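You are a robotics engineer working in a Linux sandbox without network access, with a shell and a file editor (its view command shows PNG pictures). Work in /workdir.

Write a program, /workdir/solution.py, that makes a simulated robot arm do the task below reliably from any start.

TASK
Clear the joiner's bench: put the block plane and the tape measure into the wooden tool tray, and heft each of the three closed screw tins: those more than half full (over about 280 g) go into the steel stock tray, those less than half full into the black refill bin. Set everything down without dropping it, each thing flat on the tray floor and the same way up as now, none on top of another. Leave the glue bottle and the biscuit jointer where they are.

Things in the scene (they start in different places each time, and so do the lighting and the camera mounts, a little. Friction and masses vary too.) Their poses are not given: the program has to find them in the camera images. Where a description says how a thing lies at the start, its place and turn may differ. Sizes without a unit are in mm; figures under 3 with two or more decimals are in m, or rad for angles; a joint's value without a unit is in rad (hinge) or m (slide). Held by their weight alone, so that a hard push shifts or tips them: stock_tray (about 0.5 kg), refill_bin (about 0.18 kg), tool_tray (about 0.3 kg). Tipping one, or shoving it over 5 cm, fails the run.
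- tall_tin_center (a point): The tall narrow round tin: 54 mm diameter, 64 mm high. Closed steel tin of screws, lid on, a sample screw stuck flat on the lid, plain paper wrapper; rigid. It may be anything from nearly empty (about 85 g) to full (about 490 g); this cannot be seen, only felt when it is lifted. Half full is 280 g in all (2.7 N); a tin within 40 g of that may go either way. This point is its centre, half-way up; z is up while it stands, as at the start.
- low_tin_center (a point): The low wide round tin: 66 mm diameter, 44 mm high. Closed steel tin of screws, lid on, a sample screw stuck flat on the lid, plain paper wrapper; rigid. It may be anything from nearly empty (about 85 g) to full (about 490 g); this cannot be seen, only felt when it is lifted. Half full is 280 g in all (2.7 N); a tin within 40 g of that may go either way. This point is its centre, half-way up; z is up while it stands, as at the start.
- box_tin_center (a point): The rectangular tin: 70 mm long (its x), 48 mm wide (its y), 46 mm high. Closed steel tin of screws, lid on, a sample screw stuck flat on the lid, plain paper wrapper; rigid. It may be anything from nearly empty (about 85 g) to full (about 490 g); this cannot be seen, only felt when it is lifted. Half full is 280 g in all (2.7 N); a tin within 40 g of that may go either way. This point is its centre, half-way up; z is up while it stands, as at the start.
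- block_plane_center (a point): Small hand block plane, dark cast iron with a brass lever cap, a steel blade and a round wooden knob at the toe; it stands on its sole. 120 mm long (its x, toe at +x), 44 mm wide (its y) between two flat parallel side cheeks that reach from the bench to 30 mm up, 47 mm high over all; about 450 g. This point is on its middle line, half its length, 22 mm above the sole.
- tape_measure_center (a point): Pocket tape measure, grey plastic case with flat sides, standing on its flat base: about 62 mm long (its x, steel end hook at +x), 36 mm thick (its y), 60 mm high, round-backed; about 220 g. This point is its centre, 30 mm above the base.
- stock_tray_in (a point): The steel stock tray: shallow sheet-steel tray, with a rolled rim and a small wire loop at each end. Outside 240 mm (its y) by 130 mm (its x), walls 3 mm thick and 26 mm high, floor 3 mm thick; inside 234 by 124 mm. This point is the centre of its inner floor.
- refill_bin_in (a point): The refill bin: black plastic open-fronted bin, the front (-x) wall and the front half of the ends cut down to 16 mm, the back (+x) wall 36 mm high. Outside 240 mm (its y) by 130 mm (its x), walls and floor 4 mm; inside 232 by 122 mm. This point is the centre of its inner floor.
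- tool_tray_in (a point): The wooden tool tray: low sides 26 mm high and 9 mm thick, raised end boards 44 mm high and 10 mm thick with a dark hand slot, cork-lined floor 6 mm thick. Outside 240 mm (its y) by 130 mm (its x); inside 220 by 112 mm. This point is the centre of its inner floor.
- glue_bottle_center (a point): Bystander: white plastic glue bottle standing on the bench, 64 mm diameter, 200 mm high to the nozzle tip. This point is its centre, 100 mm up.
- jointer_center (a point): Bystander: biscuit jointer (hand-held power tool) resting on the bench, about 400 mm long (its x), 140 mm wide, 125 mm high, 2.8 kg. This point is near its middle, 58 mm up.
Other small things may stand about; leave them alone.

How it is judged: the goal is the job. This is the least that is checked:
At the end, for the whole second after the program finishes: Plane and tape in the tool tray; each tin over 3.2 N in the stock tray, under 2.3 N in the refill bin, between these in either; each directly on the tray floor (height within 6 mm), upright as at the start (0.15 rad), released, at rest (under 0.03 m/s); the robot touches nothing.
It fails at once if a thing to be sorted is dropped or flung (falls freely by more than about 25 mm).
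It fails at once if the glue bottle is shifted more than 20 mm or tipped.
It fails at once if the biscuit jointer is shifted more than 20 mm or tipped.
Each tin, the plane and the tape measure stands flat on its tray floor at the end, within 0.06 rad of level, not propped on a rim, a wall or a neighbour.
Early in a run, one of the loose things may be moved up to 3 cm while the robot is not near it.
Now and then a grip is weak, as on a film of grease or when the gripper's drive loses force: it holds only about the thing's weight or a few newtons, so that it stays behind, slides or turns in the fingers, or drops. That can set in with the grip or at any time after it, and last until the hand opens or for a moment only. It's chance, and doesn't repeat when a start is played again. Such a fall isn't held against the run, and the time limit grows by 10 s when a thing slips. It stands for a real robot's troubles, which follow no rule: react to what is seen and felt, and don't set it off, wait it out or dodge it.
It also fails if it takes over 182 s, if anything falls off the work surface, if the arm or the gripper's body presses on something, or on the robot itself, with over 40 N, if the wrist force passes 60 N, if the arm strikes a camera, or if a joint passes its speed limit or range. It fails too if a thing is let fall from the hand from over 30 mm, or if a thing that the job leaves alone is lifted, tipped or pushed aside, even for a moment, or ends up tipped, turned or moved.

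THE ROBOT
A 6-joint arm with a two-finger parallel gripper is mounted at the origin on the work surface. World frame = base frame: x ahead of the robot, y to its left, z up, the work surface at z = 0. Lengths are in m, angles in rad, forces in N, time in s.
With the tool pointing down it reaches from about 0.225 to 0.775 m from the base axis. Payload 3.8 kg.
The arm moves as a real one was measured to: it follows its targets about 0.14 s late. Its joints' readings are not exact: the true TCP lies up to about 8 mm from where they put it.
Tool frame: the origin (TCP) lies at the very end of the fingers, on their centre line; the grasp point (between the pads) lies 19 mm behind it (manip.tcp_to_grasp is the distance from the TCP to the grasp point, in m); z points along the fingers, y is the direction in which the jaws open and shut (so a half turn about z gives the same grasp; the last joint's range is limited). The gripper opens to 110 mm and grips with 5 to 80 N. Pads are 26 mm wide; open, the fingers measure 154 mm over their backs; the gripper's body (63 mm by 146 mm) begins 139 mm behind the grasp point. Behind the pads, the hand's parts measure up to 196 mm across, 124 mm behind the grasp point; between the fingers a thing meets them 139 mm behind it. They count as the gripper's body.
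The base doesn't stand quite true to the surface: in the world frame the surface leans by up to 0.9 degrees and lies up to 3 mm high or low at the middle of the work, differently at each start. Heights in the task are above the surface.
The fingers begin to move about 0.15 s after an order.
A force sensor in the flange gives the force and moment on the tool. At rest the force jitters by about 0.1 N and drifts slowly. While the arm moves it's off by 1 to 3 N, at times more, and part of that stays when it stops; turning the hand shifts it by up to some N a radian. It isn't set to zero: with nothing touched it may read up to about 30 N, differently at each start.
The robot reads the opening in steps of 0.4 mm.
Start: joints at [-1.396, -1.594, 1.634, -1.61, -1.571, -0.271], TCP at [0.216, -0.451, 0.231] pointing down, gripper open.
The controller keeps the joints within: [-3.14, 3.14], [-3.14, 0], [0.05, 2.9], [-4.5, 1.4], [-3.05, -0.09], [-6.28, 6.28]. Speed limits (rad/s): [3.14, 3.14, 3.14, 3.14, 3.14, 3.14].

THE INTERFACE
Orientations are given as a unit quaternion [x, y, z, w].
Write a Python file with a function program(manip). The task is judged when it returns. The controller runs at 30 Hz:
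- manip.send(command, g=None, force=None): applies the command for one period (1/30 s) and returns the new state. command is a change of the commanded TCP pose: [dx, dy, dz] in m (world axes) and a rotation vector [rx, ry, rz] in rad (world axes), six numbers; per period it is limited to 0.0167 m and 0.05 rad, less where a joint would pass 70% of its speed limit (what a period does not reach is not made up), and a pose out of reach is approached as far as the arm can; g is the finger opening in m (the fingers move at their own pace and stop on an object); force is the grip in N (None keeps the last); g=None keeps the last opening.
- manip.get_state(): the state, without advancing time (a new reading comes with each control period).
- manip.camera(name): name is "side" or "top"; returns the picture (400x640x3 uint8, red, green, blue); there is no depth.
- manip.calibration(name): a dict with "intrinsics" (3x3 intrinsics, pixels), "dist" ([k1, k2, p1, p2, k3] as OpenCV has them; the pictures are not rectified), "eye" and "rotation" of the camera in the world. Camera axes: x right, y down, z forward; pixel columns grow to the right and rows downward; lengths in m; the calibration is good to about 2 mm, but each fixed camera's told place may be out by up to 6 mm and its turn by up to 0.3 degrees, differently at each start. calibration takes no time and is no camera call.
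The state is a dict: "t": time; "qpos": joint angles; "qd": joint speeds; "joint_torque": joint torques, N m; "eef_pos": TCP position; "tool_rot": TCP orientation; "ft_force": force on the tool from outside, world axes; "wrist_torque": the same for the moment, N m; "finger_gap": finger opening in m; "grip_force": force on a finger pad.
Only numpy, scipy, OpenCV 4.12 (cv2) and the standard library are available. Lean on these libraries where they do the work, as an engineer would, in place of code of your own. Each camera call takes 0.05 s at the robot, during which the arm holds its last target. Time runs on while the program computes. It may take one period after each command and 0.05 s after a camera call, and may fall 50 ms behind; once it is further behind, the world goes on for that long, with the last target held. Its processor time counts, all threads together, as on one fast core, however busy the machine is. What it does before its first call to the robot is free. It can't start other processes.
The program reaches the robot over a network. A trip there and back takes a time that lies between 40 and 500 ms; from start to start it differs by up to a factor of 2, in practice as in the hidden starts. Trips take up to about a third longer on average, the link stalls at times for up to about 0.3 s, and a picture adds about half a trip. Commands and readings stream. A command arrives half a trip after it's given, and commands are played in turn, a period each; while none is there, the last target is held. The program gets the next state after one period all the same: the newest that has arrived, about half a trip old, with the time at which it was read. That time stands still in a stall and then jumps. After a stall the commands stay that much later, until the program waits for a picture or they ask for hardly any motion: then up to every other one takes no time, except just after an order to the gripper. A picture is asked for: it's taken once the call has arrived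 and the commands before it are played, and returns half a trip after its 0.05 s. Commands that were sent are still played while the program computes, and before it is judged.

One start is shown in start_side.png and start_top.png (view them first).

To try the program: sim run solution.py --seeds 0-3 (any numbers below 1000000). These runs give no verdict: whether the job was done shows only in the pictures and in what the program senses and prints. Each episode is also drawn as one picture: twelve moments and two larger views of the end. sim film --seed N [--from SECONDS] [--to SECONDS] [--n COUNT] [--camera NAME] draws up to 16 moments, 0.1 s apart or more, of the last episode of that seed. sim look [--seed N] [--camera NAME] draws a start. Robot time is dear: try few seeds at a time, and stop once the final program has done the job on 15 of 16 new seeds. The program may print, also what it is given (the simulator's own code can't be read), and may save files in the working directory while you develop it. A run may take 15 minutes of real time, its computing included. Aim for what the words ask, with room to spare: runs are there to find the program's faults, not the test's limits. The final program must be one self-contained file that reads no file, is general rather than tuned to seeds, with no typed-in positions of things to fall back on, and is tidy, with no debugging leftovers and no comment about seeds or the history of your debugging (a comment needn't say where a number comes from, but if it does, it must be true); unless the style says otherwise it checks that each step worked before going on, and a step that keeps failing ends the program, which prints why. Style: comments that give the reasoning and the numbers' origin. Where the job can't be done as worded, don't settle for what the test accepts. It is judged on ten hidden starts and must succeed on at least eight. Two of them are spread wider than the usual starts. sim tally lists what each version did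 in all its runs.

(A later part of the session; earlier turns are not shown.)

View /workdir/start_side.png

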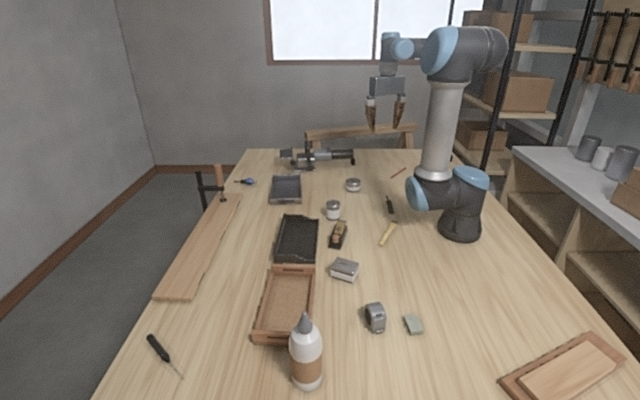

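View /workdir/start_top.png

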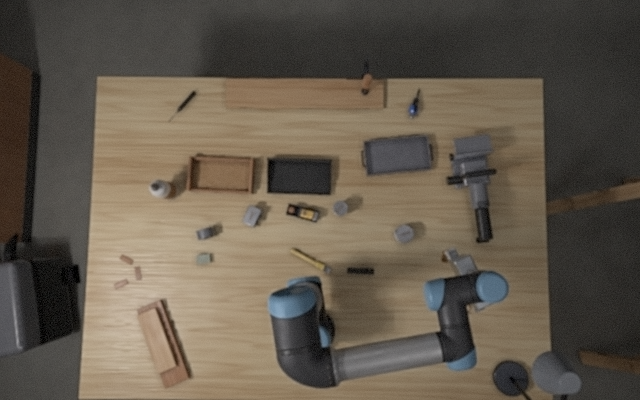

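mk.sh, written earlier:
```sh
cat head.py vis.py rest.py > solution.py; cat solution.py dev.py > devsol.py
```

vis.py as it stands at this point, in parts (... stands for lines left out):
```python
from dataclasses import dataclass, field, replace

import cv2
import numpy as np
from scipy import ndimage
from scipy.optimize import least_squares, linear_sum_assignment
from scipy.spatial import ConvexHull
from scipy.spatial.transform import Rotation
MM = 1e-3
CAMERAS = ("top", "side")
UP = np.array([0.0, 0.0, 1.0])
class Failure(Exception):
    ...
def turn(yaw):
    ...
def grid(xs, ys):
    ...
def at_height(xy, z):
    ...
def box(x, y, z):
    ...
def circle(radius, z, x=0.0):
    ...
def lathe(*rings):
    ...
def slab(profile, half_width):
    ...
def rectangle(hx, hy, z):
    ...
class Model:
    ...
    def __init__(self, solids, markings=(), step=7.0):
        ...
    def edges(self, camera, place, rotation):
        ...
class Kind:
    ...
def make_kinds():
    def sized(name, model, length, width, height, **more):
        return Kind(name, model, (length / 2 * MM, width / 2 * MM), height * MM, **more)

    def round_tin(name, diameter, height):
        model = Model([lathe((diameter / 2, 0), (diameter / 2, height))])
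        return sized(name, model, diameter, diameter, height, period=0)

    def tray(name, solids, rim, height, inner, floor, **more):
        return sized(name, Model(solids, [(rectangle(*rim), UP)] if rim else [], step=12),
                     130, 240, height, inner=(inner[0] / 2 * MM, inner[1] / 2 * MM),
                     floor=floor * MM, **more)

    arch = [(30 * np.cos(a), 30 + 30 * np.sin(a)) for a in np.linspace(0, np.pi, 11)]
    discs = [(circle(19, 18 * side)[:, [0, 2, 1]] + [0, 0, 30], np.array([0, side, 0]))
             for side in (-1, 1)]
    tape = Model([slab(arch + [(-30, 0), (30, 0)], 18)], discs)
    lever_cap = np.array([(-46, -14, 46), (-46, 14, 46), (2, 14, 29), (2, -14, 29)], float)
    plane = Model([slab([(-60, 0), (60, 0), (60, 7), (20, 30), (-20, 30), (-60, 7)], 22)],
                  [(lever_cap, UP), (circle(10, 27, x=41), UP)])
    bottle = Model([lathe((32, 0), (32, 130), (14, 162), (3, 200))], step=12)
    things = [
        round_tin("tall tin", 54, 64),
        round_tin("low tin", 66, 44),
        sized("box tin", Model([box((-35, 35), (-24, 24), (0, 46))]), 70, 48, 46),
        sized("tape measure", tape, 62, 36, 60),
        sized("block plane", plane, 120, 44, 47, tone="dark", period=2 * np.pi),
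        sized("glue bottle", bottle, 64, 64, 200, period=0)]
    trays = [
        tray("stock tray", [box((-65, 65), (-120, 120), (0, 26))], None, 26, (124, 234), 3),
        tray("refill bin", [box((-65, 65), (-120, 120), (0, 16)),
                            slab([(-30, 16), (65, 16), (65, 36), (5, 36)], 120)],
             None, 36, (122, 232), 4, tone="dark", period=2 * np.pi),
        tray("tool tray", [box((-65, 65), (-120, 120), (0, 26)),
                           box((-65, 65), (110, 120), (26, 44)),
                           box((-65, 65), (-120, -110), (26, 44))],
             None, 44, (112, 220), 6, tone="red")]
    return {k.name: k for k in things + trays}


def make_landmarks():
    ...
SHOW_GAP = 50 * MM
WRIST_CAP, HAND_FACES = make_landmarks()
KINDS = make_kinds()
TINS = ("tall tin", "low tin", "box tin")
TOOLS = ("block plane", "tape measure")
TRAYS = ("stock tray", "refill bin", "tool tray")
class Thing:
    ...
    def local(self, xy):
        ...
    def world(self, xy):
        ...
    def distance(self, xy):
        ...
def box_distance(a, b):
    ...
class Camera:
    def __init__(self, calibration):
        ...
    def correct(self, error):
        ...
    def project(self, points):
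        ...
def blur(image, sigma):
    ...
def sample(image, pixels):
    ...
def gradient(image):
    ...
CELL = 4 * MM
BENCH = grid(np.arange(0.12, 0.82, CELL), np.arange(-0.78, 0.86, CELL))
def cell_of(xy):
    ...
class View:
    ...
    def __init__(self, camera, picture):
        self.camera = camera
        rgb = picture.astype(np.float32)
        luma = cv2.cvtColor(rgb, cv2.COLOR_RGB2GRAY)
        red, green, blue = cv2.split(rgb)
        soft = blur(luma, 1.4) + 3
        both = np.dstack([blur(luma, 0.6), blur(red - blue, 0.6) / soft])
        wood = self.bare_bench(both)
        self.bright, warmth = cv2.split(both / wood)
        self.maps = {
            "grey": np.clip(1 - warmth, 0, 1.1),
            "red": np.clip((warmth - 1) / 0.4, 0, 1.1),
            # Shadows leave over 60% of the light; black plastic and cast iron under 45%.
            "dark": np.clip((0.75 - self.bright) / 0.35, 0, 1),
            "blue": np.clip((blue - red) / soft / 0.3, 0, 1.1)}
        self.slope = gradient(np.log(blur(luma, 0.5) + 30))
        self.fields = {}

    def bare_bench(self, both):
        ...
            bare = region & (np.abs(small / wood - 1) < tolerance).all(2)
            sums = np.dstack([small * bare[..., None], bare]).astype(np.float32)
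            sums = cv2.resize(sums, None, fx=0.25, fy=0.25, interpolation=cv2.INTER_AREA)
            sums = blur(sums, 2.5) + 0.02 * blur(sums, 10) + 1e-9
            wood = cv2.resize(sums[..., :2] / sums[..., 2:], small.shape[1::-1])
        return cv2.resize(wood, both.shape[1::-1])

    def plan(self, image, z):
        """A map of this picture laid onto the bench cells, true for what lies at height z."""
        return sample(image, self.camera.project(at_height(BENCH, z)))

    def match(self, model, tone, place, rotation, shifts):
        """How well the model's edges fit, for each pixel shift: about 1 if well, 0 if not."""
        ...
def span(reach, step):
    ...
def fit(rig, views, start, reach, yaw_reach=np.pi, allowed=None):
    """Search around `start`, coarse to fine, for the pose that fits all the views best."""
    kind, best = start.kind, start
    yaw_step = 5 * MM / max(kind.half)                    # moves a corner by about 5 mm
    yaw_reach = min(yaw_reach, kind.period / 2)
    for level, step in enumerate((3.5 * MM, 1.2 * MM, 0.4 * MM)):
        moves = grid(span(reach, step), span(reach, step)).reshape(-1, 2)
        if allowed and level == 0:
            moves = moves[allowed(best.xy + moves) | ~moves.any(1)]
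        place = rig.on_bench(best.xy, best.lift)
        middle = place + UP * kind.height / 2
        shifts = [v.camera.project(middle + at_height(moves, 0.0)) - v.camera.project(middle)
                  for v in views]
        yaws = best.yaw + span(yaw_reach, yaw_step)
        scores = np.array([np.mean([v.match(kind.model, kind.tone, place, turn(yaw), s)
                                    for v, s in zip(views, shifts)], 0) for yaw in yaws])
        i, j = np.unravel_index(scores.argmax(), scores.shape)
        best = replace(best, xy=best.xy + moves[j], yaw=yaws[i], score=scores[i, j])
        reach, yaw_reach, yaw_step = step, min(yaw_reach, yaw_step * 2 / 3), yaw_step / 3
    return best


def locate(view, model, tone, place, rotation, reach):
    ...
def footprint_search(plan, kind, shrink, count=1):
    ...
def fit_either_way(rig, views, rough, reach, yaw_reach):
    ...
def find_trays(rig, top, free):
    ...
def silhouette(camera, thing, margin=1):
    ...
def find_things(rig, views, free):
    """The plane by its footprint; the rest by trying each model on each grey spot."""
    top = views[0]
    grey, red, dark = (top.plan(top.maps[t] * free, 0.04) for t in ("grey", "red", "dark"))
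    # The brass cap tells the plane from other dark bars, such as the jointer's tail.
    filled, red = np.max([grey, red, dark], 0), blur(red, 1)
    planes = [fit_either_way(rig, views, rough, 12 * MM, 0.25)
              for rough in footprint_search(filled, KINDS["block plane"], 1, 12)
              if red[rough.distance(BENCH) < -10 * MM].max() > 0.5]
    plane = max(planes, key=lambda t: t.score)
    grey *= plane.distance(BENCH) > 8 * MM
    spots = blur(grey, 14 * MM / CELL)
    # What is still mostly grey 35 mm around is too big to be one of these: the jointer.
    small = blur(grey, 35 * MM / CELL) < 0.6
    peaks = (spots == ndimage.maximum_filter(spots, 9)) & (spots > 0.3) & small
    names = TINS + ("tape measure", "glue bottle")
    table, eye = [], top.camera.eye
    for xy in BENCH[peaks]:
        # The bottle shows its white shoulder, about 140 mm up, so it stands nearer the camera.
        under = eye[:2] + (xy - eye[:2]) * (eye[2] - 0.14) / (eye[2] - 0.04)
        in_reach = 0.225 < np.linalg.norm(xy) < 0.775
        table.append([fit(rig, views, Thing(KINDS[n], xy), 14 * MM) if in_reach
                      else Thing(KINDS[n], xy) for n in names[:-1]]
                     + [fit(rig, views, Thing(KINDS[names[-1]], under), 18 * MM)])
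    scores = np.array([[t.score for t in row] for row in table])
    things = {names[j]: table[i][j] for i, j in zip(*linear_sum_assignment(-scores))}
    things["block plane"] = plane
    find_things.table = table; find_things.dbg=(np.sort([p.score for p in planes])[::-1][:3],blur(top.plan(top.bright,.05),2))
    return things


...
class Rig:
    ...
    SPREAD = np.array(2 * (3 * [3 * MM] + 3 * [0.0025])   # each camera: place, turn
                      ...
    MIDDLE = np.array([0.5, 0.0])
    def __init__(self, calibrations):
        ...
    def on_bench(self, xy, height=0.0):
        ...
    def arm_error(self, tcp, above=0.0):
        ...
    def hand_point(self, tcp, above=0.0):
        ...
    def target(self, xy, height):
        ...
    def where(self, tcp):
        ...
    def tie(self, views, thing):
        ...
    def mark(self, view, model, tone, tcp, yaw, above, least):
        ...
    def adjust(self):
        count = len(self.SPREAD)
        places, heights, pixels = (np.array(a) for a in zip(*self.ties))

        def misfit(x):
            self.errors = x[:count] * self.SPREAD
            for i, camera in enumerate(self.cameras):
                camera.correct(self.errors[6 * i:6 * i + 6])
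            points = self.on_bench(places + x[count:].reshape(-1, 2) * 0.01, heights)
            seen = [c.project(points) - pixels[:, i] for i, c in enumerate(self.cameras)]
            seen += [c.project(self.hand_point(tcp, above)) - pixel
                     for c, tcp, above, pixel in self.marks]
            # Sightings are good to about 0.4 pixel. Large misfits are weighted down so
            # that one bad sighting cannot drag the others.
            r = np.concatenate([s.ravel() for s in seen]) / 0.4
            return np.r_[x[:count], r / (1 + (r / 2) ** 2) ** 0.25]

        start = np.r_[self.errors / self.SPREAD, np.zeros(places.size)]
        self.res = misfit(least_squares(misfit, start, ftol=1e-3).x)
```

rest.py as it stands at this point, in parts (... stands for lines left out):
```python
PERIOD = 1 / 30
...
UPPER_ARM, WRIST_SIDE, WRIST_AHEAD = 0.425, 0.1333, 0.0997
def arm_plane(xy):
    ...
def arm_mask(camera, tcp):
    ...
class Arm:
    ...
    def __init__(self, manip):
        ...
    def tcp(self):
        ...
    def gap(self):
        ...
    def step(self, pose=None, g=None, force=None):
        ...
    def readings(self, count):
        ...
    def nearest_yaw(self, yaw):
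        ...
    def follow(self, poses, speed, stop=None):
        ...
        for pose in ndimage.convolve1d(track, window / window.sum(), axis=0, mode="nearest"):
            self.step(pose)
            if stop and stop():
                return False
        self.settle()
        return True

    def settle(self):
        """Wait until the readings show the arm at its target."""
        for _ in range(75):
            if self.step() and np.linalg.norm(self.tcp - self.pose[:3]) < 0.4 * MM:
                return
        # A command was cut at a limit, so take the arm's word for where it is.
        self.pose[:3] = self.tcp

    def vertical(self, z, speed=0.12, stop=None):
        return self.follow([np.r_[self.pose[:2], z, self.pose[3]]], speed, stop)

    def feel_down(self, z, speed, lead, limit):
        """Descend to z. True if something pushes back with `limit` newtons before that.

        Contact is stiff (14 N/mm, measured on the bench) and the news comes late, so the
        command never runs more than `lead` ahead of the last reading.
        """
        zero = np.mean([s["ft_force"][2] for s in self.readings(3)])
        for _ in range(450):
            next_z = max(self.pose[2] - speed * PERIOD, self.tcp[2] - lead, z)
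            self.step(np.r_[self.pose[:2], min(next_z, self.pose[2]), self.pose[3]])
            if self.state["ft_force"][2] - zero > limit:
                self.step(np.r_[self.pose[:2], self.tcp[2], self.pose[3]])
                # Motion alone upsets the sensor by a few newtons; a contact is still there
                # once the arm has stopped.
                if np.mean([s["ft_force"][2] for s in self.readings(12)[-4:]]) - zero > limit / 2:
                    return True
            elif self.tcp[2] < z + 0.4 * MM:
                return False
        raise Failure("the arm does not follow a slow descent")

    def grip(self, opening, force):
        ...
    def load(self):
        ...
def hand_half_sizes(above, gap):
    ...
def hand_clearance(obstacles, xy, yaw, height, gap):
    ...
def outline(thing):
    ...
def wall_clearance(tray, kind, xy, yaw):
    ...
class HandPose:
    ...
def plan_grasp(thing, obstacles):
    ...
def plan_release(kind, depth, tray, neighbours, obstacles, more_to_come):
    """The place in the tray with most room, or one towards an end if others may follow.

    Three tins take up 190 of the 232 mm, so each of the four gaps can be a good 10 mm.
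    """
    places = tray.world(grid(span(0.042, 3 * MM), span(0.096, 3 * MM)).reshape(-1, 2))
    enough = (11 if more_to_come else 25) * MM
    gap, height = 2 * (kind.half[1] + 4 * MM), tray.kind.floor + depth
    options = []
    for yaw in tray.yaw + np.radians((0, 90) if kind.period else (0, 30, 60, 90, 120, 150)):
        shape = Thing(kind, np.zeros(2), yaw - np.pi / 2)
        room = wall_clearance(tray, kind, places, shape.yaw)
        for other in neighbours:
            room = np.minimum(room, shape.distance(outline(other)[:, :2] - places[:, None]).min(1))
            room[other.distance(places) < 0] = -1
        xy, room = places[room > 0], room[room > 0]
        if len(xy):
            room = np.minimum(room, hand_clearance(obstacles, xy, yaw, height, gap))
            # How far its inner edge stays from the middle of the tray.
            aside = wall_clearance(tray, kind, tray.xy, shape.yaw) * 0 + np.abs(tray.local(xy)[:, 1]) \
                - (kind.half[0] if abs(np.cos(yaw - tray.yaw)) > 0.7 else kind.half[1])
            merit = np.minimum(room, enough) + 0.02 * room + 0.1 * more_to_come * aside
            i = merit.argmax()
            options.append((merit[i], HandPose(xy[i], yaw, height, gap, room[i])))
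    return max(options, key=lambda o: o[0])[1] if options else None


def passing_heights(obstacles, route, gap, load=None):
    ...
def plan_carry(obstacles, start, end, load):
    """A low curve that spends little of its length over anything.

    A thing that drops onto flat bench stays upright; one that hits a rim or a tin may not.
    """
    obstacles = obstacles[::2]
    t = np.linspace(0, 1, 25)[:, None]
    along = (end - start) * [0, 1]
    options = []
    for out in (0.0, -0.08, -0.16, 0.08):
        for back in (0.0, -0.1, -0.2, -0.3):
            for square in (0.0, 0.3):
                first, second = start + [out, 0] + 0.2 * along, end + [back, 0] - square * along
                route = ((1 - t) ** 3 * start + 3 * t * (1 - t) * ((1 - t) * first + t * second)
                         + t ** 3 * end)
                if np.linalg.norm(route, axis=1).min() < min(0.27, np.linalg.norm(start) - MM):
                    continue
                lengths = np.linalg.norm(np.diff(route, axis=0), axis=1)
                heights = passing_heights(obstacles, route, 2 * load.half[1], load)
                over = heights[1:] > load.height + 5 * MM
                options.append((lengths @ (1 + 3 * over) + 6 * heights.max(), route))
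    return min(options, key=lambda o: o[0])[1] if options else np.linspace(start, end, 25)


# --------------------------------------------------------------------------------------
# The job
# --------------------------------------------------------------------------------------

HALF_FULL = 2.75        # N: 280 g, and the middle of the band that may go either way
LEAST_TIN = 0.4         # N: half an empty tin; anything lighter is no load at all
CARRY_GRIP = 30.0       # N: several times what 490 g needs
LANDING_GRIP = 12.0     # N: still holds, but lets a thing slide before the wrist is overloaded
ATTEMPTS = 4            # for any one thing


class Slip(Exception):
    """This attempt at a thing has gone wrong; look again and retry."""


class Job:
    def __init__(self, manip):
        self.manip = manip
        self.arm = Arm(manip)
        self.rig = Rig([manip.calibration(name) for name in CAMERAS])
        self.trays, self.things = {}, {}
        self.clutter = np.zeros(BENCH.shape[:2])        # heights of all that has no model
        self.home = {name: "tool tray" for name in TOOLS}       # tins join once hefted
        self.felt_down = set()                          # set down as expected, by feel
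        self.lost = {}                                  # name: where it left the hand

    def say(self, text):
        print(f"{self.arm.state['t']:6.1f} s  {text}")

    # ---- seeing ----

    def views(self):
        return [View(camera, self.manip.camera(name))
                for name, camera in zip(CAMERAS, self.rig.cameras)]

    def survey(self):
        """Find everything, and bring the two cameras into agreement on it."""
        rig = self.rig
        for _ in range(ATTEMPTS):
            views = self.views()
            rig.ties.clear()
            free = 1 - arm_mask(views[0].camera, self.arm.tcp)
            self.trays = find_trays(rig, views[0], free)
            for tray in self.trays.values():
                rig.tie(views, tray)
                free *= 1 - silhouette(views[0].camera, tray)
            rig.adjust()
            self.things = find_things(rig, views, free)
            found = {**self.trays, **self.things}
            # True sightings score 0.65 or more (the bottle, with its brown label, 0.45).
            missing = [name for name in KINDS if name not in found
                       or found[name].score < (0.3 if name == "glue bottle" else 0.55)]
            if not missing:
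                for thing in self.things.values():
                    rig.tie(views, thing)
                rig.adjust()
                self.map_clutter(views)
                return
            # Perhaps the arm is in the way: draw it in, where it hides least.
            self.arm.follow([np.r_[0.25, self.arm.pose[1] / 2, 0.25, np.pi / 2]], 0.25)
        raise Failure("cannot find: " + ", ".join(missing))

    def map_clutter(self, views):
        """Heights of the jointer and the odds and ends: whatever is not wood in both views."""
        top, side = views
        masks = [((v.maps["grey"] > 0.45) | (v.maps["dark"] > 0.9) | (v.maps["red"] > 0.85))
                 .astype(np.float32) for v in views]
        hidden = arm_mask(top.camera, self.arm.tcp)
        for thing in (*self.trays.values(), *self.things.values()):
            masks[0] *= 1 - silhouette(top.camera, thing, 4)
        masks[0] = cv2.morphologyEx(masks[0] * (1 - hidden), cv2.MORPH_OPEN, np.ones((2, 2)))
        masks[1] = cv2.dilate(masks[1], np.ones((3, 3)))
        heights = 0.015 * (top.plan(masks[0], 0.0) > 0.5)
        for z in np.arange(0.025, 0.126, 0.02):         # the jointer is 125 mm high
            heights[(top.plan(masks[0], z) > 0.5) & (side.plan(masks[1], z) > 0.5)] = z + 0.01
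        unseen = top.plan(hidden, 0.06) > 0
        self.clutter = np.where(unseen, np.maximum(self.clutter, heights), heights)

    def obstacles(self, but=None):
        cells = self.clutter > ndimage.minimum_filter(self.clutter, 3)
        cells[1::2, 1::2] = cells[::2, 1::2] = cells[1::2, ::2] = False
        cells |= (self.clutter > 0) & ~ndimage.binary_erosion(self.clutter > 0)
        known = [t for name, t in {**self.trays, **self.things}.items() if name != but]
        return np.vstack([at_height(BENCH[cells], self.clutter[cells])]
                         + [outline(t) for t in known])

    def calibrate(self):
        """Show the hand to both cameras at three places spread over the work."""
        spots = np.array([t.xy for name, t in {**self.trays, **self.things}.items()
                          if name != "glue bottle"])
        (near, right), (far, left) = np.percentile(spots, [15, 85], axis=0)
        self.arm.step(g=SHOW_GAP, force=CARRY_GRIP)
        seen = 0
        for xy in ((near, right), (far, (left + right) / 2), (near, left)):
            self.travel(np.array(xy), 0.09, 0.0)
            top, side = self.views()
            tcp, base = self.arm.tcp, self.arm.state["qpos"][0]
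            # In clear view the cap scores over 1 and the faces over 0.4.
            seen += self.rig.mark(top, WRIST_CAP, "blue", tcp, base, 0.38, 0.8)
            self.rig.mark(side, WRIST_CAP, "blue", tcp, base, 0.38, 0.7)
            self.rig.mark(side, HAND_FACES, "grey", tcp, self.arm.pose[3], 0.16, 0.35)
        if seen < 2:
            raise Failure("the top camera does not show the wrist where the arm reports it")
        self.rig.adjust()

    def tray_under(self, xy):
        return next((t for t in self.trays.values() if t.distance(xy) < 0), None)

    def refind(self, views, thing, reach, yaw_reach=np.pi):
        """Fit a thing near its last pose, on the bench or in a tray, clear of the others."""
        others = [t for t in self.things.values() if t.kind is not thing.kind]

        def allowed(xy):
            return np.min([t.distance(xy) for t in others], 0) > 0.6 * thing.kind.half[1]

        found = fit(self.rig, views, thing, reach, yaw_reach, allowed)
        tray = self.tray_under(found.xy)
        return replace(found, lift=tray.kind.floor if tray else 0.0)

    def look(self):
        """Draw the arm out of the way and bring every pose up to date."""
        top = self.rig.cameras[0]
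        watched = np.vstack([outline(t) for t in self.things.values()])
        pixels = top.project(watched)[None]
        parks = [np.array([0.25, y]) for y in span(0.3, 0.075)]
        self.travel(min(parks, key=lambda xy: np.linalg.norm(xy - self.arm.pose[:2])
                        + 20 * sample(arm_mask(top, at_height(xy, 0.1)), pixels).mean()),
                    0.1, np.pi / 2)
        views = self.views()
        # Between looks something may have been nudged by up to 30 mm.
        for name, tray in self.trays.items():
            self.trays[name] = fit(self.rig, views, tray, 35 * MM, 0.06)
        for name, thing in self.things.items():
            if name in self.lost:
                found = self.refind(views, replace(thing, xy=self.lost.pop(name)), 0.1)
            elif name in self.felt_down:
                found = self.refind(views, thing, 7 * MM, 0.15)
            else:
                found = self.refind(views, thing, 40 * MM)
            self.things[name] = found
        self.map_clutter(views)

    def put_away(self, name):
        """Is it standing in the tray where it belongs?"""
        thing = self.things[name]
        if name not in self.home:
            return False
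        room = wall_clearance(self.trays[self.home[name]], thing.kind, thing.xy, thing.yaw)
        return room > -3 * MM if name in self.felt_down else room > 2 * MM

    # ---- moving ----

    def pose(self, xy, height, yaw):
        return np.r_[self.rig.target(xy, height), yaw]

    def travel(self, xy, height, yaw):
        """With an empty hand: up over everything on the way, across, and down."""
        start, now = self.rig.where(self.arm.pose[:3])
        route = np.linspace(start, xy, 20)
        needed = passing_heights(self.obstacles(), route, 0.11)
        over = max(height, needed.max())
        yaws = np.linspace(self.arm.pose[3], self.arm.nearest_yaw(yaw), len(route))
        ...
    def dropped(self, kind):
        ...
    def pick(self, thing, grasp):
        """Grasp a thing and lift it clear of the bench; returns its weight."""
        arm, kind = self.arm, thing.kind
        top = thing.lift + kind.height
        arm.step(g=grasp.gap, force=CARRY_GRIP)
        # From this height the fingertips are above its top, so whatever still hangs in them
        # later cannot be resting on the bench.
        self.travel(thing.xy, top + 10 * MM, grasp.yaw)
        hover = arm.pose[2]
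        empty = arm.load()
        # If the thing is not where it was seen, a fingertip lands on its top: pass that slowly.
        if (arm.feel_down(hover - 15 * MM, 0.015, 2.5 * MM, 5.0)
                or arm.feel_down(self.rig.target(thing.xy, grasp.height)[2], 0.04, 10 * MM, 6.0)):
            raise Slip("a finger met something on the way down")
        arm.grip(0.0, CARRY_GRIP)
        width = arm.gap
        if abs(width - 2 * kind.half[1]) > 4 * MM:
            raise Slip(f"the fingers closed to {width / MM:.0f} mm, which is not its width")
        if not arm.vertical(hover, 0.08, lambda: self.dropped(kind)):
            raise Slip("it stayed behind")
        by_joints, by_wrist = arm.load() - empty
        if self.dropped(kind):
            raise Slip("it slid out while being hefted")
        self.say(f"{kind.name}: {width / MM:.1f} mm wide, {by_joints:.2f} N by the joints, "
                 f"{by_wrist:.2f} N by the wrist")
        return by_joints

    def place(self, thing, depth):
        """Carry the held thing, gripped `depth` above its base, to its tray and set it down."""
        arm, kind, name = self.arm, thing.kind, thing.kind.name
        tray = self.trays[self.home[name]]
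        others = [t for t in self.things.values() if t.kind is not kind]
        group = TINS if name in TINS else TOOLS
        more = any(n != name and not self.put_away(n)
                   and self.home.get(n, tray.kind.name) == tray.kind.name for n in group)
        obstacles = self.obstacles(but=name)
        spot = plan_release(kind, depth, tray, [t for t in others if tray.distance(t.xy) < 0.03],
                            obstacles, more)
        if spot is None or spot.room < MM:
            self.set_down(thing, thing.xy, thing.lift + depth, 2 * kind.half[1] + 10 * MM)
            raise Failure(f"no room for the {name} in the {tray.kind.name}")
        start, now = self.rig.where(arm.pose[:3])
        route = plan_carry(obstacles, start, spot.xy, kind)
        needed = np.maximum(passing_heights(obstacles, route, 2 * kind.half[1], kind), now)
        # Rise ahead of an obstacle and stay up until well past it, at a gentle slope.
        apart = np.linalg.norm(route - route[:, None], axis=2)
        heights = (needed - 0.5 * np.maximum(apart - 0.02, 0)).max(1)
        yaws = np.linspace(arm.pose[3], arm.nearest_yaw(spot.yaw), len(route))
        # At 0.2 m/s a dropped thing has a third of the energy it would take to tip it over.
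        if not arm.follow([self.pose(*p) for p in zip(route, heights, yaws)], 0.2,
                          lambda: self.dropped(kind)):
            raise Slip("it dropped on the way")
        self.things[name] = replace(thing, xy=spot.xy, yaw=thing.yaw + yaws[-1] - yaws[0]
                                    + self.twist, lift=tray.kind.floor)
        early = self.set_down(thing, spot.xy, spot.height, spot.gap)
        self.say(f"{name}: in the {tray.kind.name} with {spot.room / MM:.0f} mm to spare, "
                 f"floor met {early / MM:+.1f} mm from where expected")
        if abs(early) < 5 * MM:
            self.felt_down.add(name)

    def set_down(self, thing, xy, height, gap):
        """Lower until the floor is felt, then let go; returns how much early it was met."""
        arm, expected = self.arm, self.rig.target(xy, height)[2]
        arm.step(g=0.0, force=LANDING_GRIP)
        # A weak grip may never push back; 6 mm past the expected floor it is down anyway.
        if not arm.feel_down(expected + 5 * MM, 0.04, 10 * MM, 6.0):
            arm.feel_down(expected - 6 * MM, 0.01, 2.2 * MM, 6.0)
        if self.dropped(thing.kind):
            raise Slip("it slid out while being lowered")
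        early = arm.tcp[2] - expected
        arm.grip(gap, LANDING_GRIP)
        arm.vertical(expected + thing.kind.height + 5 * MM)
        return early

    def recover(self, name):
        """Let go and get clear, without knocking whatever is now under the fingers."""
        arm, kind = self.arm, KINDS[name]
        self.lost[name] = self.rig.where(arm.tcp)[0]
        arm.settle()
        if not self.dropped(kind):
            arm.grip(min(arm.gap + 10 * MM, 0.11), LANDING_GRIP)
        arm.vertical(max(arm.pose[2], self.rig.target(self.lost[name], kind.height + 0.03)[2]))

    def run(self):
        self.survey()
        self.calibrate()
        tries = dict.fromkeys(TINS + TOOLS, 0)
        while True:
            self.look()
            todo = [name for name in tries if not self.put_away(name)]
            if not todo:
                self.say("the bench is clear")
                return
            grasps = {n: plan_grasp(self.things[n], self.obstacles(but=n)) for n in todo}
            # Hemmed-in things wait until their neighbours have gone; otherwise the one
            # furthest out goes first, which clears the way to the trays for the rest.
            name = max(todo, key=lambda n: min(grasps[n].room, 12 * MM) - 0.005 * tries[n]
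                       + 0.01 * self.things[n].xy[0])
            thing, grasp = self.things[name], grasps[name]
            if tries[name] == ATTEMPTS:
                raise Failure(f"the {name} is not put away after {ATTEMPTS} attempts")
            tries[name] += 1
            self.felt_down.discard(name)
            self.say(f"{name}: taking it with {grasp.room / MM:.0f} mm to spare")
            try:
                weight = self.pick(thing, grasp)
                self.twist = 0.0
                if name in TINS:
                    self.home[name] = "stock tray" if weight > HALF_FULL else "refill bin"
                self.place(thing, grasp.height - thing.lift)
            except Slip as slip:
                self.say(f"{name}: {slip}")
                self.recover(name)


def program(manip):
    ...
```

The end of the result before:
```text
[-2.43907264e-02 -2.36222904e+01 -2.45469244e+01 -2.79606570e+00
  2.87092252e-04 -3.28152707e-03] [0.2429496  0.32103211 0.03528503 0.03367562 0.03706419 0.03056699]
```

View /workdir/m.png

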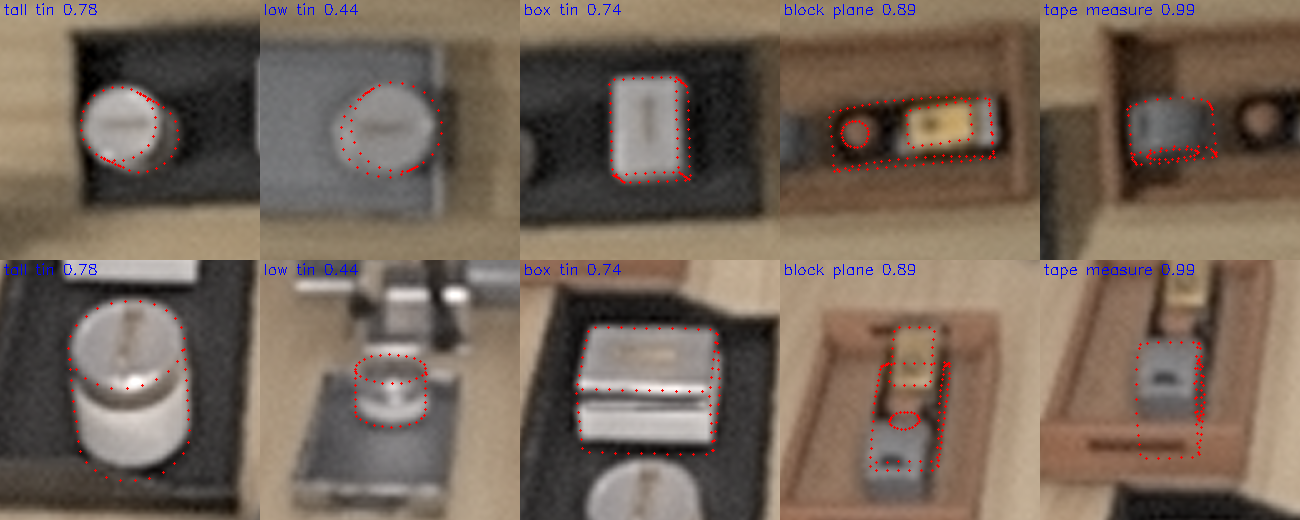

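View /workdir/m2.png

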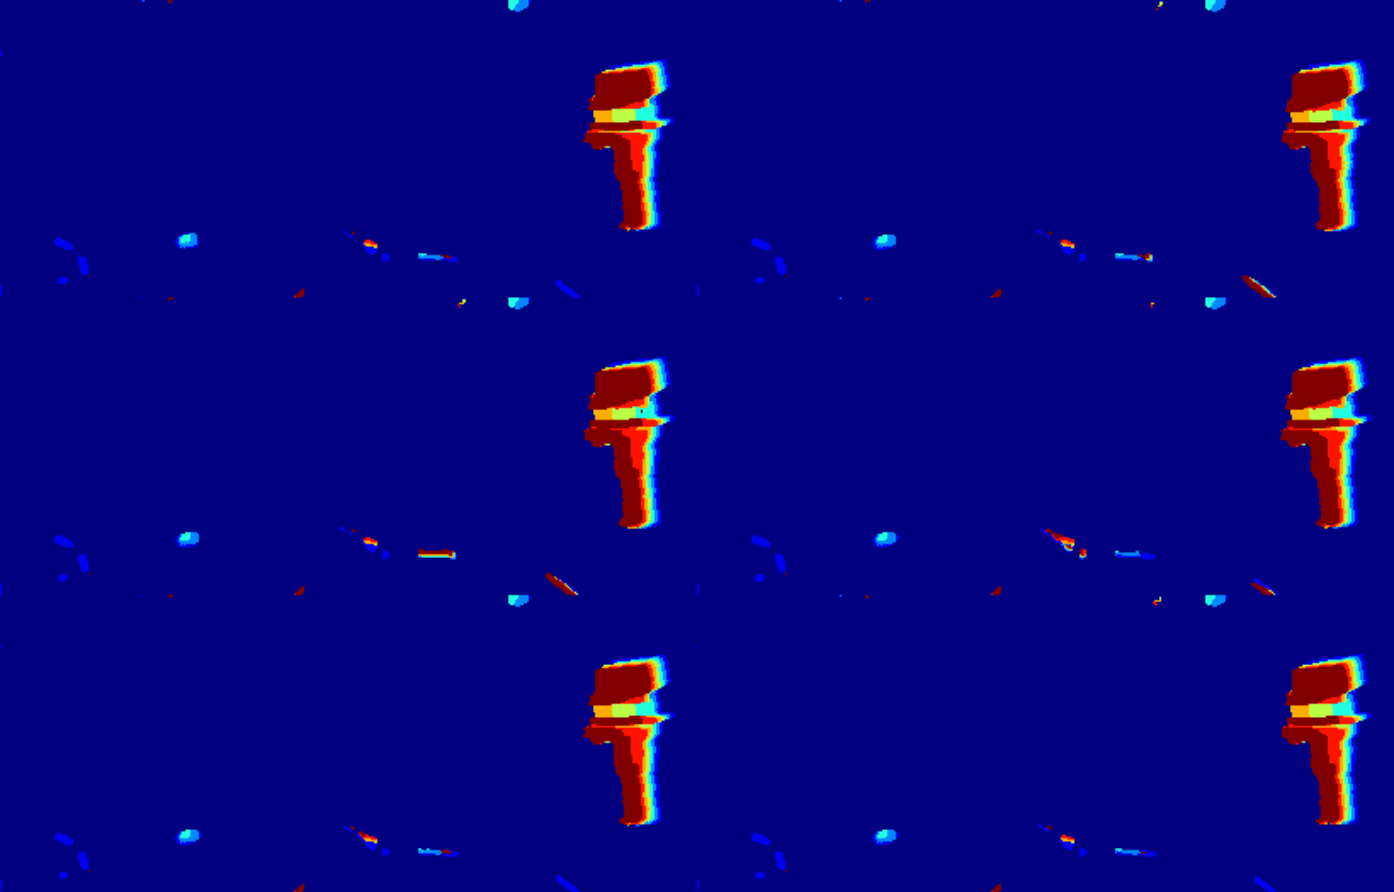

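```bash
cd /workdir; cat > ed.py <<'E'
class F:
    def __init__(s,p): s.p=p; s.t=open(p).read()
    def rep(s,a,b):
        assert s.t.count(a)==1,(s.t.count(a),a); s.t=s.t.replace(a,b)
    def cut(s,a,b,new):
        i=s.t.index(a); j=s.t.index(b,i); s.t=s.t[:i]+new+s.t[j:]
    def save(s): open(s.p,'w').write(s.t)
E
python3 - <<'E'
from ed import F
v=F('vis.py')
v.rep("from dataclasses import dataclass, field, replace","from copy import copy\nfrom dataclasses import dataclass, replace")
v.rep("self.bright, warmth = cv2.split(both / wood)","self.bright, self.warmth = cv2.split(both / wood)")
v.rep("np.clip(1 - warmth,","np.clip(1 - self.warmth,"); v.rep("((warmth - 1)","((self.warmth - 1)")
v.rep('''    def plan(self, image, z):''','''    def since(self, earlier):
        """This view reduced to what has changed: how a steel tin shows in a steel tray."""
        change = np.log((self.bright + 0.1) / (earlier.bright + 0.1))
        # Darker by under a third may be a mere shadow.
        new = np.clip(np.max([(change - 0.04) / 0.25, (-change - 0.3) / 0.4,
                              (np.abs(self.warmth - earlier.warmth) - 0.2) / 0.7], 0), 0, 1)
        near = np.clip(cv2.dilate(np.abs(blur(change, 0.7)), np.ones((3, 3))) / 0.12, 0, 1)
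        view = copy(self)
        view.maps, view.fields = dict.fromkeys(self.maps, new), {}
        view.slope = [s * near ** 2 for s in self.slope]
        return view

    def plan(self, image, z):''')
v.rep('''        if allowed and level == 0:
            moves = moves[allowed(best.xy + moves) | ~moves.any(1)]
''','''        if allowed and level == 0:
            moves = moves[allowed(best.xy + moves)]
            if not len(moves):
                return replace(start, score=0.0)
''')
v.rep('''    plane = max(planes, key=lambda t: t.score)
''','''    if not planes:
        return {}
    plane = max(planes, key=lambda t: t.score)
''')
v.rep("for row in table])\n","for row in table]).reshape(-1, len(names))\n")
v.cut("    find_things.table =","    return things","")
v.rep('''        count = len(self.SPREAD)
''','''        if not self.ties:
            raise Failure("the two cameras have nothing in common to see")
        count = len(self.SPREAD)
''')
v.rep("self.res = misfit(least_squares(misfit, start, ftol=1e-3).x)","misfit(least_squares(misfit, start, ftol=1e-3).x)      # leaves the solution in place")
v.rep('''def tray(name, solids, rim, height, inner, floor, **more):
        return sized(name, Model(solids, [(rectangle(*rim), UP)] if rim else [], step=12),
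                     130, 240, height, inner=(inner[0] / 2 * MM, inner[1] / 2 * MM),
                     floor=floor * MM, **more)''','''def tray(name, solids, height, inner, floor, **more):
        return sized(name, Model(solids, step=12), 130, 240, height,
                     inner=(inner[0] / 2 * MM, inner[1] / 2 * MM), floor=floor * MM, **more)''')
v.t=v.t.replace("], None, 26","], 26").replace("None, 36,","36,").replace("None, 44,","44,")
v.save()

r=F('rest.py')
r.cut("    def settle(self):","    def vertical(",'''    def settle(self):
        """Wait until the readings show the arm at rest at its target (a load sags it a little)."""
        trail = []
        for _ in range(60):
            trail.append(self.readings(1)[0]["eef_pos"])
            if (len(trail) >= 3 and np.ptp(trail[-3:], axis=0).max() < 0.2 * MM
                    and np.linalg.norm(self.tcp - self.pose[:3]) < 1.5 * MM):
                return
        # A command was cut at a limit, so take the arm's word for where it is.
        self.pose[:3] = self.tcp

''')
r.cut("    def feel_down(self","    def grip(",'''    def feel_down(self, z, brisk, stop=None):
        """Descend to z; True if something pushes back first, or `stop` says so.

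        Contact is stiff (14 N/mm, measured on the bench) and the news comes late, so the
        command may lead the last reading by 2.5 mm only, which bounds the force near 40 N
        even in a stall. Between the two `brisk` heights nothing rigid can be met.
        """
        zero = np.mean([s["ft_force"][2] for s in self.readings(3)])
        for _ in range(600):
            fast = brisk[0] < self.pose[2] < brisk[1]
            speed, lead = (0.04, 10 * MM) if fast else (0.012, 2.5 * MM)
            next_z = max(self.pose[2] - speed * PERIOD, self.tcp[2] - lead, z)
            self.step(np.r_[self.pose[:2], min(next_z, self.pose[2]), self.pose[3]])
            # 5 N is clear of the 3 N by which motion upsets the sensor.
            if self.state["ft_force"][2] - zero > 5.0 or (stop and stop()):
                self.step(np.r_[self.pose[:2], self.tcp[2], self.pose[3]])
                return True
            if self.tcp[2] < z + 0.5 * MM:
                return False
        raise Failure("the arm does not follow a slow descent")

''')
r.cut("            aside = wall_clearance","            merit = np.minimum(room, enough)",'''            lengthwise = abs(np.cos(yaw - tray.yaw)) > 0.7
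            aside = np.abs(tray.local(xy)[:, 1]) - kind.half[0 if lengthwise else 1]
''')
r.rep("LANDING_GRIP = 12.0","LANDING_GRIP = 14.0")
r.rep('''        self.felt_down = set() ''','''        self.empty = {}                                 # tray: the last views of it empty
        self.felt_down = set() ''')
r.rep('''                self.map_clutter(views)
                return
''','''                self.map_clutter(views)
                self.empty = dict.fromkeys(TRAYS, views)
                return
''')
r.cut('''        heights = 0.015 *''','''        unseen =''','''        heights = 0.015 * (top.plan(masks[0], 0.0) > 0.5)
        for z in np.arange(0.025, 0.126, 0.02):         # the jointer is 125 mm high
            heights[(top.plan(masks[0], z) > 0.5) & (side.plan(masks[1], z) > 0.5)] = z + 0.01
        # Whatever lies behind it makes a pencil look tall from the side; nothing that
        # stands by itself here is over twice as high as it is wide.
        blobs, count = ndimage.label(top.plan(masks[0], 0.0) + heights > 0)
        radius = ndimage.distance_transform_edt(top.plan(masks[0], 0.02) > 0.5) * CELL
        widths = 2 * ndimage.maximum(radius, blobs, np.arange(count + 1))
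        heights = np.minimum(heights, np.maximum(2 * widths[blobs], 0.015))
''')
r.cut("    def tray_under(","    def look(",'''    def refind(self, views, thing, reach, yaw_reach=np.pi):
        """Fit a thing near its last pose, on the bench or in a tray, clear of the others."""
        others = [t for t in self.things.values() if t.kind is not thing.kind]

        def vacant(xy):
            return np.min([t.distance(xy) for t in others], 0) > 0.5 * thing.kind.half[1]

        def on_bench(xy):
            return vacant(xy) & (np.min([t.distance(xy) for t in self.trays.values()], 0) > 0)

        found = [fit(self.rig, views, replace(thing, lift=0.0), reach, yaw_reach, on_bench)]
        for name, tray in self.trays.items():
            if tray.distance(thing.xy) < reach and name in self.used:
                changes = [v.since(old) for v, old in zip(views, self.empty[name])]
                found.append(fit(self.rig, changes, replace(thing, lift=tray.kind.floor), reach,
                                 yaw_reach, lambda xy: vacant(xy) & (tray.distance(xy) < 0)))
        return max(found, key=lambda t: t.score)

''')
r.rep(" and name in self.used:",":")
r.cut("        for name, thing in self.things.items():\n            if name in self.lost","    # ---- moving",'''        for name, thing in self.things.items():
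            if name in self.felt_down:
                found = self.refind(views, thing, 4 * MM, 0.1)
                if found.score > SEEN_IN_TRAY:
                    self.things[name] = found
                    continue
                self.felt_down.remove(name)
            if name in self.lost:
                thing = replace(thing, xy=self.lost.pop(name))
                self.things[name] = self.refind(views, thing, 0.1)
            else:
                self.things[name] = self.refind(views, thing, 40 * MM)
        for name, tray in self.trays.items():
            if all(tray.distance(t.xy) > 0 for t in self.things.values()):
                self.empty[name] = views
        self.map_clutter(views)

    def propped(self, thing):
        """Does its footprint lie across a wall or a neighbour?"""
        return thing.distance(self.obstacles(but=thing.kind.name)[:, :2]).min() < -2 * MM

    def put_away(self, name):
        """Is it standing free on the floor of the tray where it belongs?"""
        thing = self.things[name]
        if name not in self.home or self.trays[self.home[name]].distance(thing.xy) > 0:
            return False
        free = thing.distance(self.obstacles(but=name)[:, :2]).min() > 2 * MM
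        return name in self.felt_down or (free and thing.score > SEEN_IN_TRAY)

''')
r.rep("ATTEMPTS = 4 ","SEEN_IN_TRAY = 0.35     # least score\nATTEMPTS = 4 ")
r.cut("        top = thing.lift + kind.height\n","        arm.grip(0.0, CARRY_GRIP)",'''        top = thing.lift + kind.height + (0.03 if self.propped(thing) else 0.0)
        arm.step(g=grasp.gap, force=CARRY_GRIP)
        # From this height the fingertips are above its top, so whatever still hangs in them
        # later cannot be resting on the bench.
        self.travel(thing.xy, top + 10 * MM, grasp.yaw)
        hover, bottom = arm.pose[2], self.rig.target(thing.xy, grasp.height)[2]
        empty = arm.load()
        # If the thing is not where it was seen, a fingertip lands on its top: pass that slowly.
        below_top = self.rig.target(thing.xy, thing.lift + kind.height - 5 * MM)[2]
        if arm.feel_down(bottom, (bottom, below_top if grasp.room > TIGHT else bottom)):
            raise Slip("a finger met something on the way down")
''')
r.rep("ATTEMPTS = 4 ","TIGHT = 6 * MM          # twice the usual aiming error; with less room the hand creeps\nATTEMPTS = 4 ")
r.rep("if abs(width - 2 * kind.half[1]) > 4 * MM:","if abs(width + 1.5 * MM - 2 * kind.half[1]) > 3.5 * MM:      # the pads give by 1.5 mm")
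r.rep("self.set_down(thing, thing.xy, thing.lift + depth, 2 * kind.half[1] + 10 * MM)","self.set_down(thing, grasp)")
r.rep("def place(self, thing, depth):","def place(self, thing, grasp):")
r.rep('''"""Carry the held thing, gripped `depth` above its base, to its tray and set it down."""''','''"""Carry the held thing to its tray and set it down."""''')
r.rep('''        spot = plan_release(kind, depth, tray, [t for t in others if tray.distance(t.xy) < 0.03],
                            obstacles, more)''','''        inside = [t for t in others if tray.distance(t.xy) < 0.03]
        spot = plan_release(kind, grasp.height - thing.lift, tray, inside, obstacles, more)''')
r.rep('''        # Rise ahead of an obstacle and stay up until well past it, at a gentle slope.
''','''        # Rise ahead of an obstacle, at a gentle slope, and do not dip between two.
        needed = np.minimum(np.maximum.accumulate(needed), np.maximum.accumulate(needed[::-1])[::-1])
''')
r.cut("        self.things[name] = replace(thing, xy=spot.xy",'''        self.say(f"{name}: in the''','''        self.things[name] = replace(thing, xy=spot.xy, yaw=thing.yaw + yaws[-1] - yaws[0],
                                    lift=tray.kind.floor)
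        early = self.set_down(self.things[name], spot)
''')
r.rep("if abs(early) < 5 * MM:","if abs(early) < 7 * MM:")
r.cut("    def set_down(","    def recover(",'''    def set_down(self, thing, spot):
        """Lower until the floor is felt, then let go; returns how much early it was met."""
        arm, kind = self.arm, thing.kind
        expected = self.rig.target(spot.xy, spot.height)[2]
        top = self.rig.target(spot.xy, thing.lift + kind.height)[2]
        arm.step(g=0.0, force=LANDING_GRIP)
        # Above `top` the thing could slide out and the fingers shut over it and hit its lid.
        # A weak grip may never push back; 8 mm past the expected floor it is down anyway.
        brisk = (expected + 5 * MM, top if spot.room > TIGHT else expected)
        arm.feel_down(expected - 8 * MM, brisk, lambda: self.dropped(kind))
        early = arm.tcp[2] - expected
        arm.readings(4)
        if self.dropped(kind):
            raise Slip("it slid out while being lowered")
        arm.grip(spot.gap, LANDING_GRIP)
        arm.vertical(top + max(early, 0) + 10 * MM)
        return early

''')
r.rep("                self.twist = 0.0\n","")
r.rep("self.place(thing, grasp.height - thing.lift)","self.place(thing, grasp)")
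r.save()
E
sh mk.sh; sim run devsol.py --seeds 1-3
```

```text
seed 1: ran (114.12 s, 3.23 s of it while the program computed)
  peaks (forces smoothed over 0.04 s; joint_speed as a share of its limit): {'wrist_N': 28.17, 'joint_speed': 0.44}
  printed:
             look: low 0.80 d=[  0 -11] | box 0.86 d=[-2 -4] | tape 0.95 d=[ 0 -8] | tall 0.83 d=[-11 -32] | glue 0.62 d=[-1 -7] | block 1.32 d=[  0 -10] [11, 11, 12]
      10.1 s  tape measure: taking it with 16 mm to spare
      19.1 s  tape measure: 34.8 mm wide, 2.42 N by the joints, 3.08 N by the wrist
      29.6 s  tape measure: in the tool tray with 13 mm to spare, floor met +3.0 mm from where expected
             look: low 0.80 d=[ 0 -1] | box 0.85 d=[0 0] | tape 1.18 d=[5 3] | tall 0.83 d=[0 0] | glue 0.62 d=[0 0] | block 1.26 d=[0 0] [0, 0, 0]
      31.7 s  tall tin: taking it with 16 mm to spare
      41.5 s  tall tin: 51.4 mm wide, 1.87 N by the joints, 1.89 N by the wrist
      51.6 s  tall tin: in the refill bin with 11 mm to spare, floor met +17.2 mm from where expected
             look: low 0.80 d=[0 1] | box 0.84 d=[0 0] | tape 1.17 d=[0 0] | tall 1.50 d=[-2  0] | glue 0.61 d=[0 1] | block 1.36 d=[0 0] [0, 0, 0]
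      53.9 s  box tin: taking it with 16 mm to spare
      62.3 s  box tin: 46.7 mm wide, 2.89 N by the joints, 3.15 N by the wrist
      69.5 s  box tin: in the stock tray with 12 mm to spare, floor met +0.9 mm from where expected
             look: low 0.81 d=[0 0] | box 0.48 d=[2 6] | tape 1.16 d=[0 0] | tall 1.48 d=[0 0] | glue 0.61 d=[0 0] | block 1.37 d=[0 0] [0, 0, 0]
      71.4 s  low tin: taking it with 16 mm to spare
      80.6 s  low tin: 63.4 mm wide, 4.21 N by the joints, 4.69 N by the wrist
      88.7 s  low tin: in the stock tray with 29 mm to spare, floor met +0.3 mm from where expected
             look: low 0.69 d=[0 8] | box 0.49 d=[0 0] | tape 1.16 d=[0 0] | tall 1.48 d=[0 0] | glue 0.61 d=[0 0] | block 1.49 d=[0 0] [0, 0, 0]
      90.6 s  block plane: taking it with 16 mm to spare
      99.4 s  block plane: 42.0 mm wide, 4.47 N by the joints, 5.20 N by the wrist
     109.7 s  block plane: in the tool tray with 14 mm to spare, floor met +3.0 mm from where expected
             look: low 0.70 d=[0 0] | box 0.48 d=[0 0] | tape 0.95 d=[0 0] | tall 1.50 d=[0 0] | glue 0.61 d=[0 0] | block 1.03 d=[-3  3] [0, 0, 0]
     112.2 s  the bench is clear
    key 346438
seed 2: ran (108.22 s, 3.17 s of it while the program computed)
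  peaks (forces smoothed over 0.04 s; joint_speed as a share of its limit): {'wrist_N': 26.37, 'joint_speed': 0.46}
  printed:
             look: low 0.91 d=[-7 -3] | box 0.81 d=[-7 -3] | glue 0.61 d=[-6 -2] | tape 0.83 d=[ 0 25] | tall 0.76 d=[-8  0] | block 1.27 d=[-8 -2] [7, 7, 7]
       9.5 s  tall tin: taking it with 16 mm to spare
      19.4 s  tall tin: 51.8 mm wide, 2.83 N by the joints, 3.15 N by the wrist
      27.0 s  tall tin: in the stock tray with 12 mm to spare, floor met +0.4 mm from where expected
             look: low 0.91 d=[0 0] | box 0.81 d=[0 0] | glue 0.61 d=[0 0] | tape 0.84 d=[1 0] | tall 1.02 d=[1 0] | block 1.28 d=[0 0] [0, 0, 0]
      29.8 s  tape measure: taking it with 16 mm to spare
      39.0 s  tape measure: 34.8 mm wide, 1.95 N by the joints, 2.55 N by the wrist
      47.8 s  tape measure: in the tool tray with 13 mm to spare, floor met +1.0 mm from where expected
             look: low 0.91 d=[0 0] | box 0.81 d=[0 0] | glue 0.60 d=[0 0] | tape 1.19 d=[0 6] | tall 0.99 d=[0 0] | block 1.27 d=[0 0] [0, 0, 0]
      49.9 s  box tin: taking it with 16 mm to spare
      58.2 s  box tin: 46.7 mm wide, 2.21 N by the joints, 2.26 N by the wrist
      65.9 s  box tin: in the refill bin with 11 mm to spare, floor met +1.4 mm from where expected
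             look: low 0.91 d=[-1  0] | box 1.56 d=[1 4] | glue 0.61 d=[0 0] | tape 1.18 d=[0 0] | tall 0.99 d=[ 0 -2] | block 1.27 d=[0 0] [0, 0, 0]
      67.7 s  low tin: taking it with 16 mm to spare
      76.3 s  low tin: 63.7 mm wide, 3.61 N by the joints, 4.33 N by the wrist
      82.8 s  low tin: in the stock tray with 27 mm to spare, floor met +8.7 mm from where expected
             look: low 0.90 d=[0 2] | box 1.57 d=[0 0] | glue 0.61 d=[0 0] | tape 1.20 d=[0 0] | tall 0.96 d=[0 0] | block 1.28 d=[0 0] [0, 0, 0]
      85.0 s  block plane: taking it with 16 mm to spare
      94.0 s  block plane: 42.0 mm wide, 4.49 N by the joints, 4.95 N by the wrist
     103.9 s  block plane: in the tool tray with 16 mm to spare, floor met +5.0 mm from where expected
             look: low 0.89 d=[0 0] | box 1.56 d=[0 0] | glue 0.60 d=[0 0] | tape 1.13 d=[0 0] | tall 0.94 d=[0 0] | block 1.03 d=[-2  4] [0, 0, 0]
     106.4 s  the bench is clear
    key 330502
seed 3: ran (114.19 s, 3.57 s of it while the program computed)
  peaks (forces smoothed over 0.04 s; joint_speed as a share of its limit): {'wrist_N': 28.51, 'joint_speed': 0.55}
  printed:
             look: box 1.00 d=[0 2] | low 0.90 d=[-2  0] | tall 0.87 d=[-21   4] | tape 0.91 d=[1 3] | glue 0.61 d=[-1  1] | block 1.29 d=[0 2] [5, 3, 6]
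      10.2 s  tape measure: taking it with 16 mm to spare
      20.1 s  tape measure: 34.8 mm wide, 1.81 N by the joints, 1.63 N by the wrist
      27.4 s  tape measure: in the tool tray with 13 mm to spare, floor met +2.8 mm from where expected
             look: box 1.00 d=[-1  1] | low 0.90 d=[0 0] | tall 0.86 d=[0 0] | tape 1.15 d=[2 5] | glue 0.60 d=[0 1] | block 1.30 d=[0 0] [0, 0, 0]
      29.7 s  tall tin: taking it with 16 mm to spare
      39.3 s  tall tin: 51.8 mm wide, 4.06 N by the joints, 4.69 N by the wrist
      46.2 s  tall tin: in the stock tray with 12 mm to spare, floor met +2.8 mm from where expected
             look: box 1.00 d=[ 1 -1] | low 0.91 d=[0 1] | tall 0.86 d=[-2  1] | tape 1.13 d=[0 0] | glue 0.60 d=[0 0] | block 1.31 d=[0 0] [0, 0, 0]
      48.6 s  low tin: taking it with 16 mm to spare
      57.5 s  low tin: 63.7 mm wide, 2.52 N by the joints, 2.59 N by the wrist
      67.0 s  low tin: in the refill bin with 11 mm to spare, floor met +2.1 mm from where expected
             look: box 1.00 d=[0 0] | low 1.74 d=[-2  4] | tall 0.87 d=[0 0] | tape 1.13 d=[ 1 -1] | glue 0.61 d=[0 0] | block 1.28 d=[0 0] [0, 0, 0]
      69.7 s  block plane: taking it with 16 mm to spare
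      78.0 s  block plane: 42.4 mm wide, 5.02 N by the joints, 5.61 N by the wrist
      90.6 s  block plane: in the tool tray with 15 mm to spare, floor met +8.4 mm from where expected
             look: box 1.00 d=[-1  1] | low 1.75 d=[0 0] | tall 0.86 d=[0 0] | tape 1.06 d=[-1  1] | glue 0.61 d=[-1 -1] | block 1.03 d=[-1 -3] [0, 0, 0]
      93.0 s  box tin: taking it with 16 mm to spare
     102.9 s  box tin: 46.7 mm wide, 3.84 N by the joints, 4.56 N by the wrist
     109.8 s  box tin: in the stock tray with 27 mm to spare, floor met +3.2 mm from where expected
             look: box 0.77 d=[1 4] | low 1.75 d=[0 0] | tall 0.86 d=[-1 -2] | tape 1.07 d=[0 0] | glue 0.61 d=[1 1] | block 1.02 d=[0 0] [0, 2, 0]
     112.0 s  the bench is clear
    key 321250
seed 1 drawn, picture: /workdir/pics/film_34_1.png
seed 2 drawn, picture: /workdir/pics/film_34_2.png
seed 3 drawn, picture: /workdir/pics/film_34_3.png
3 run
```

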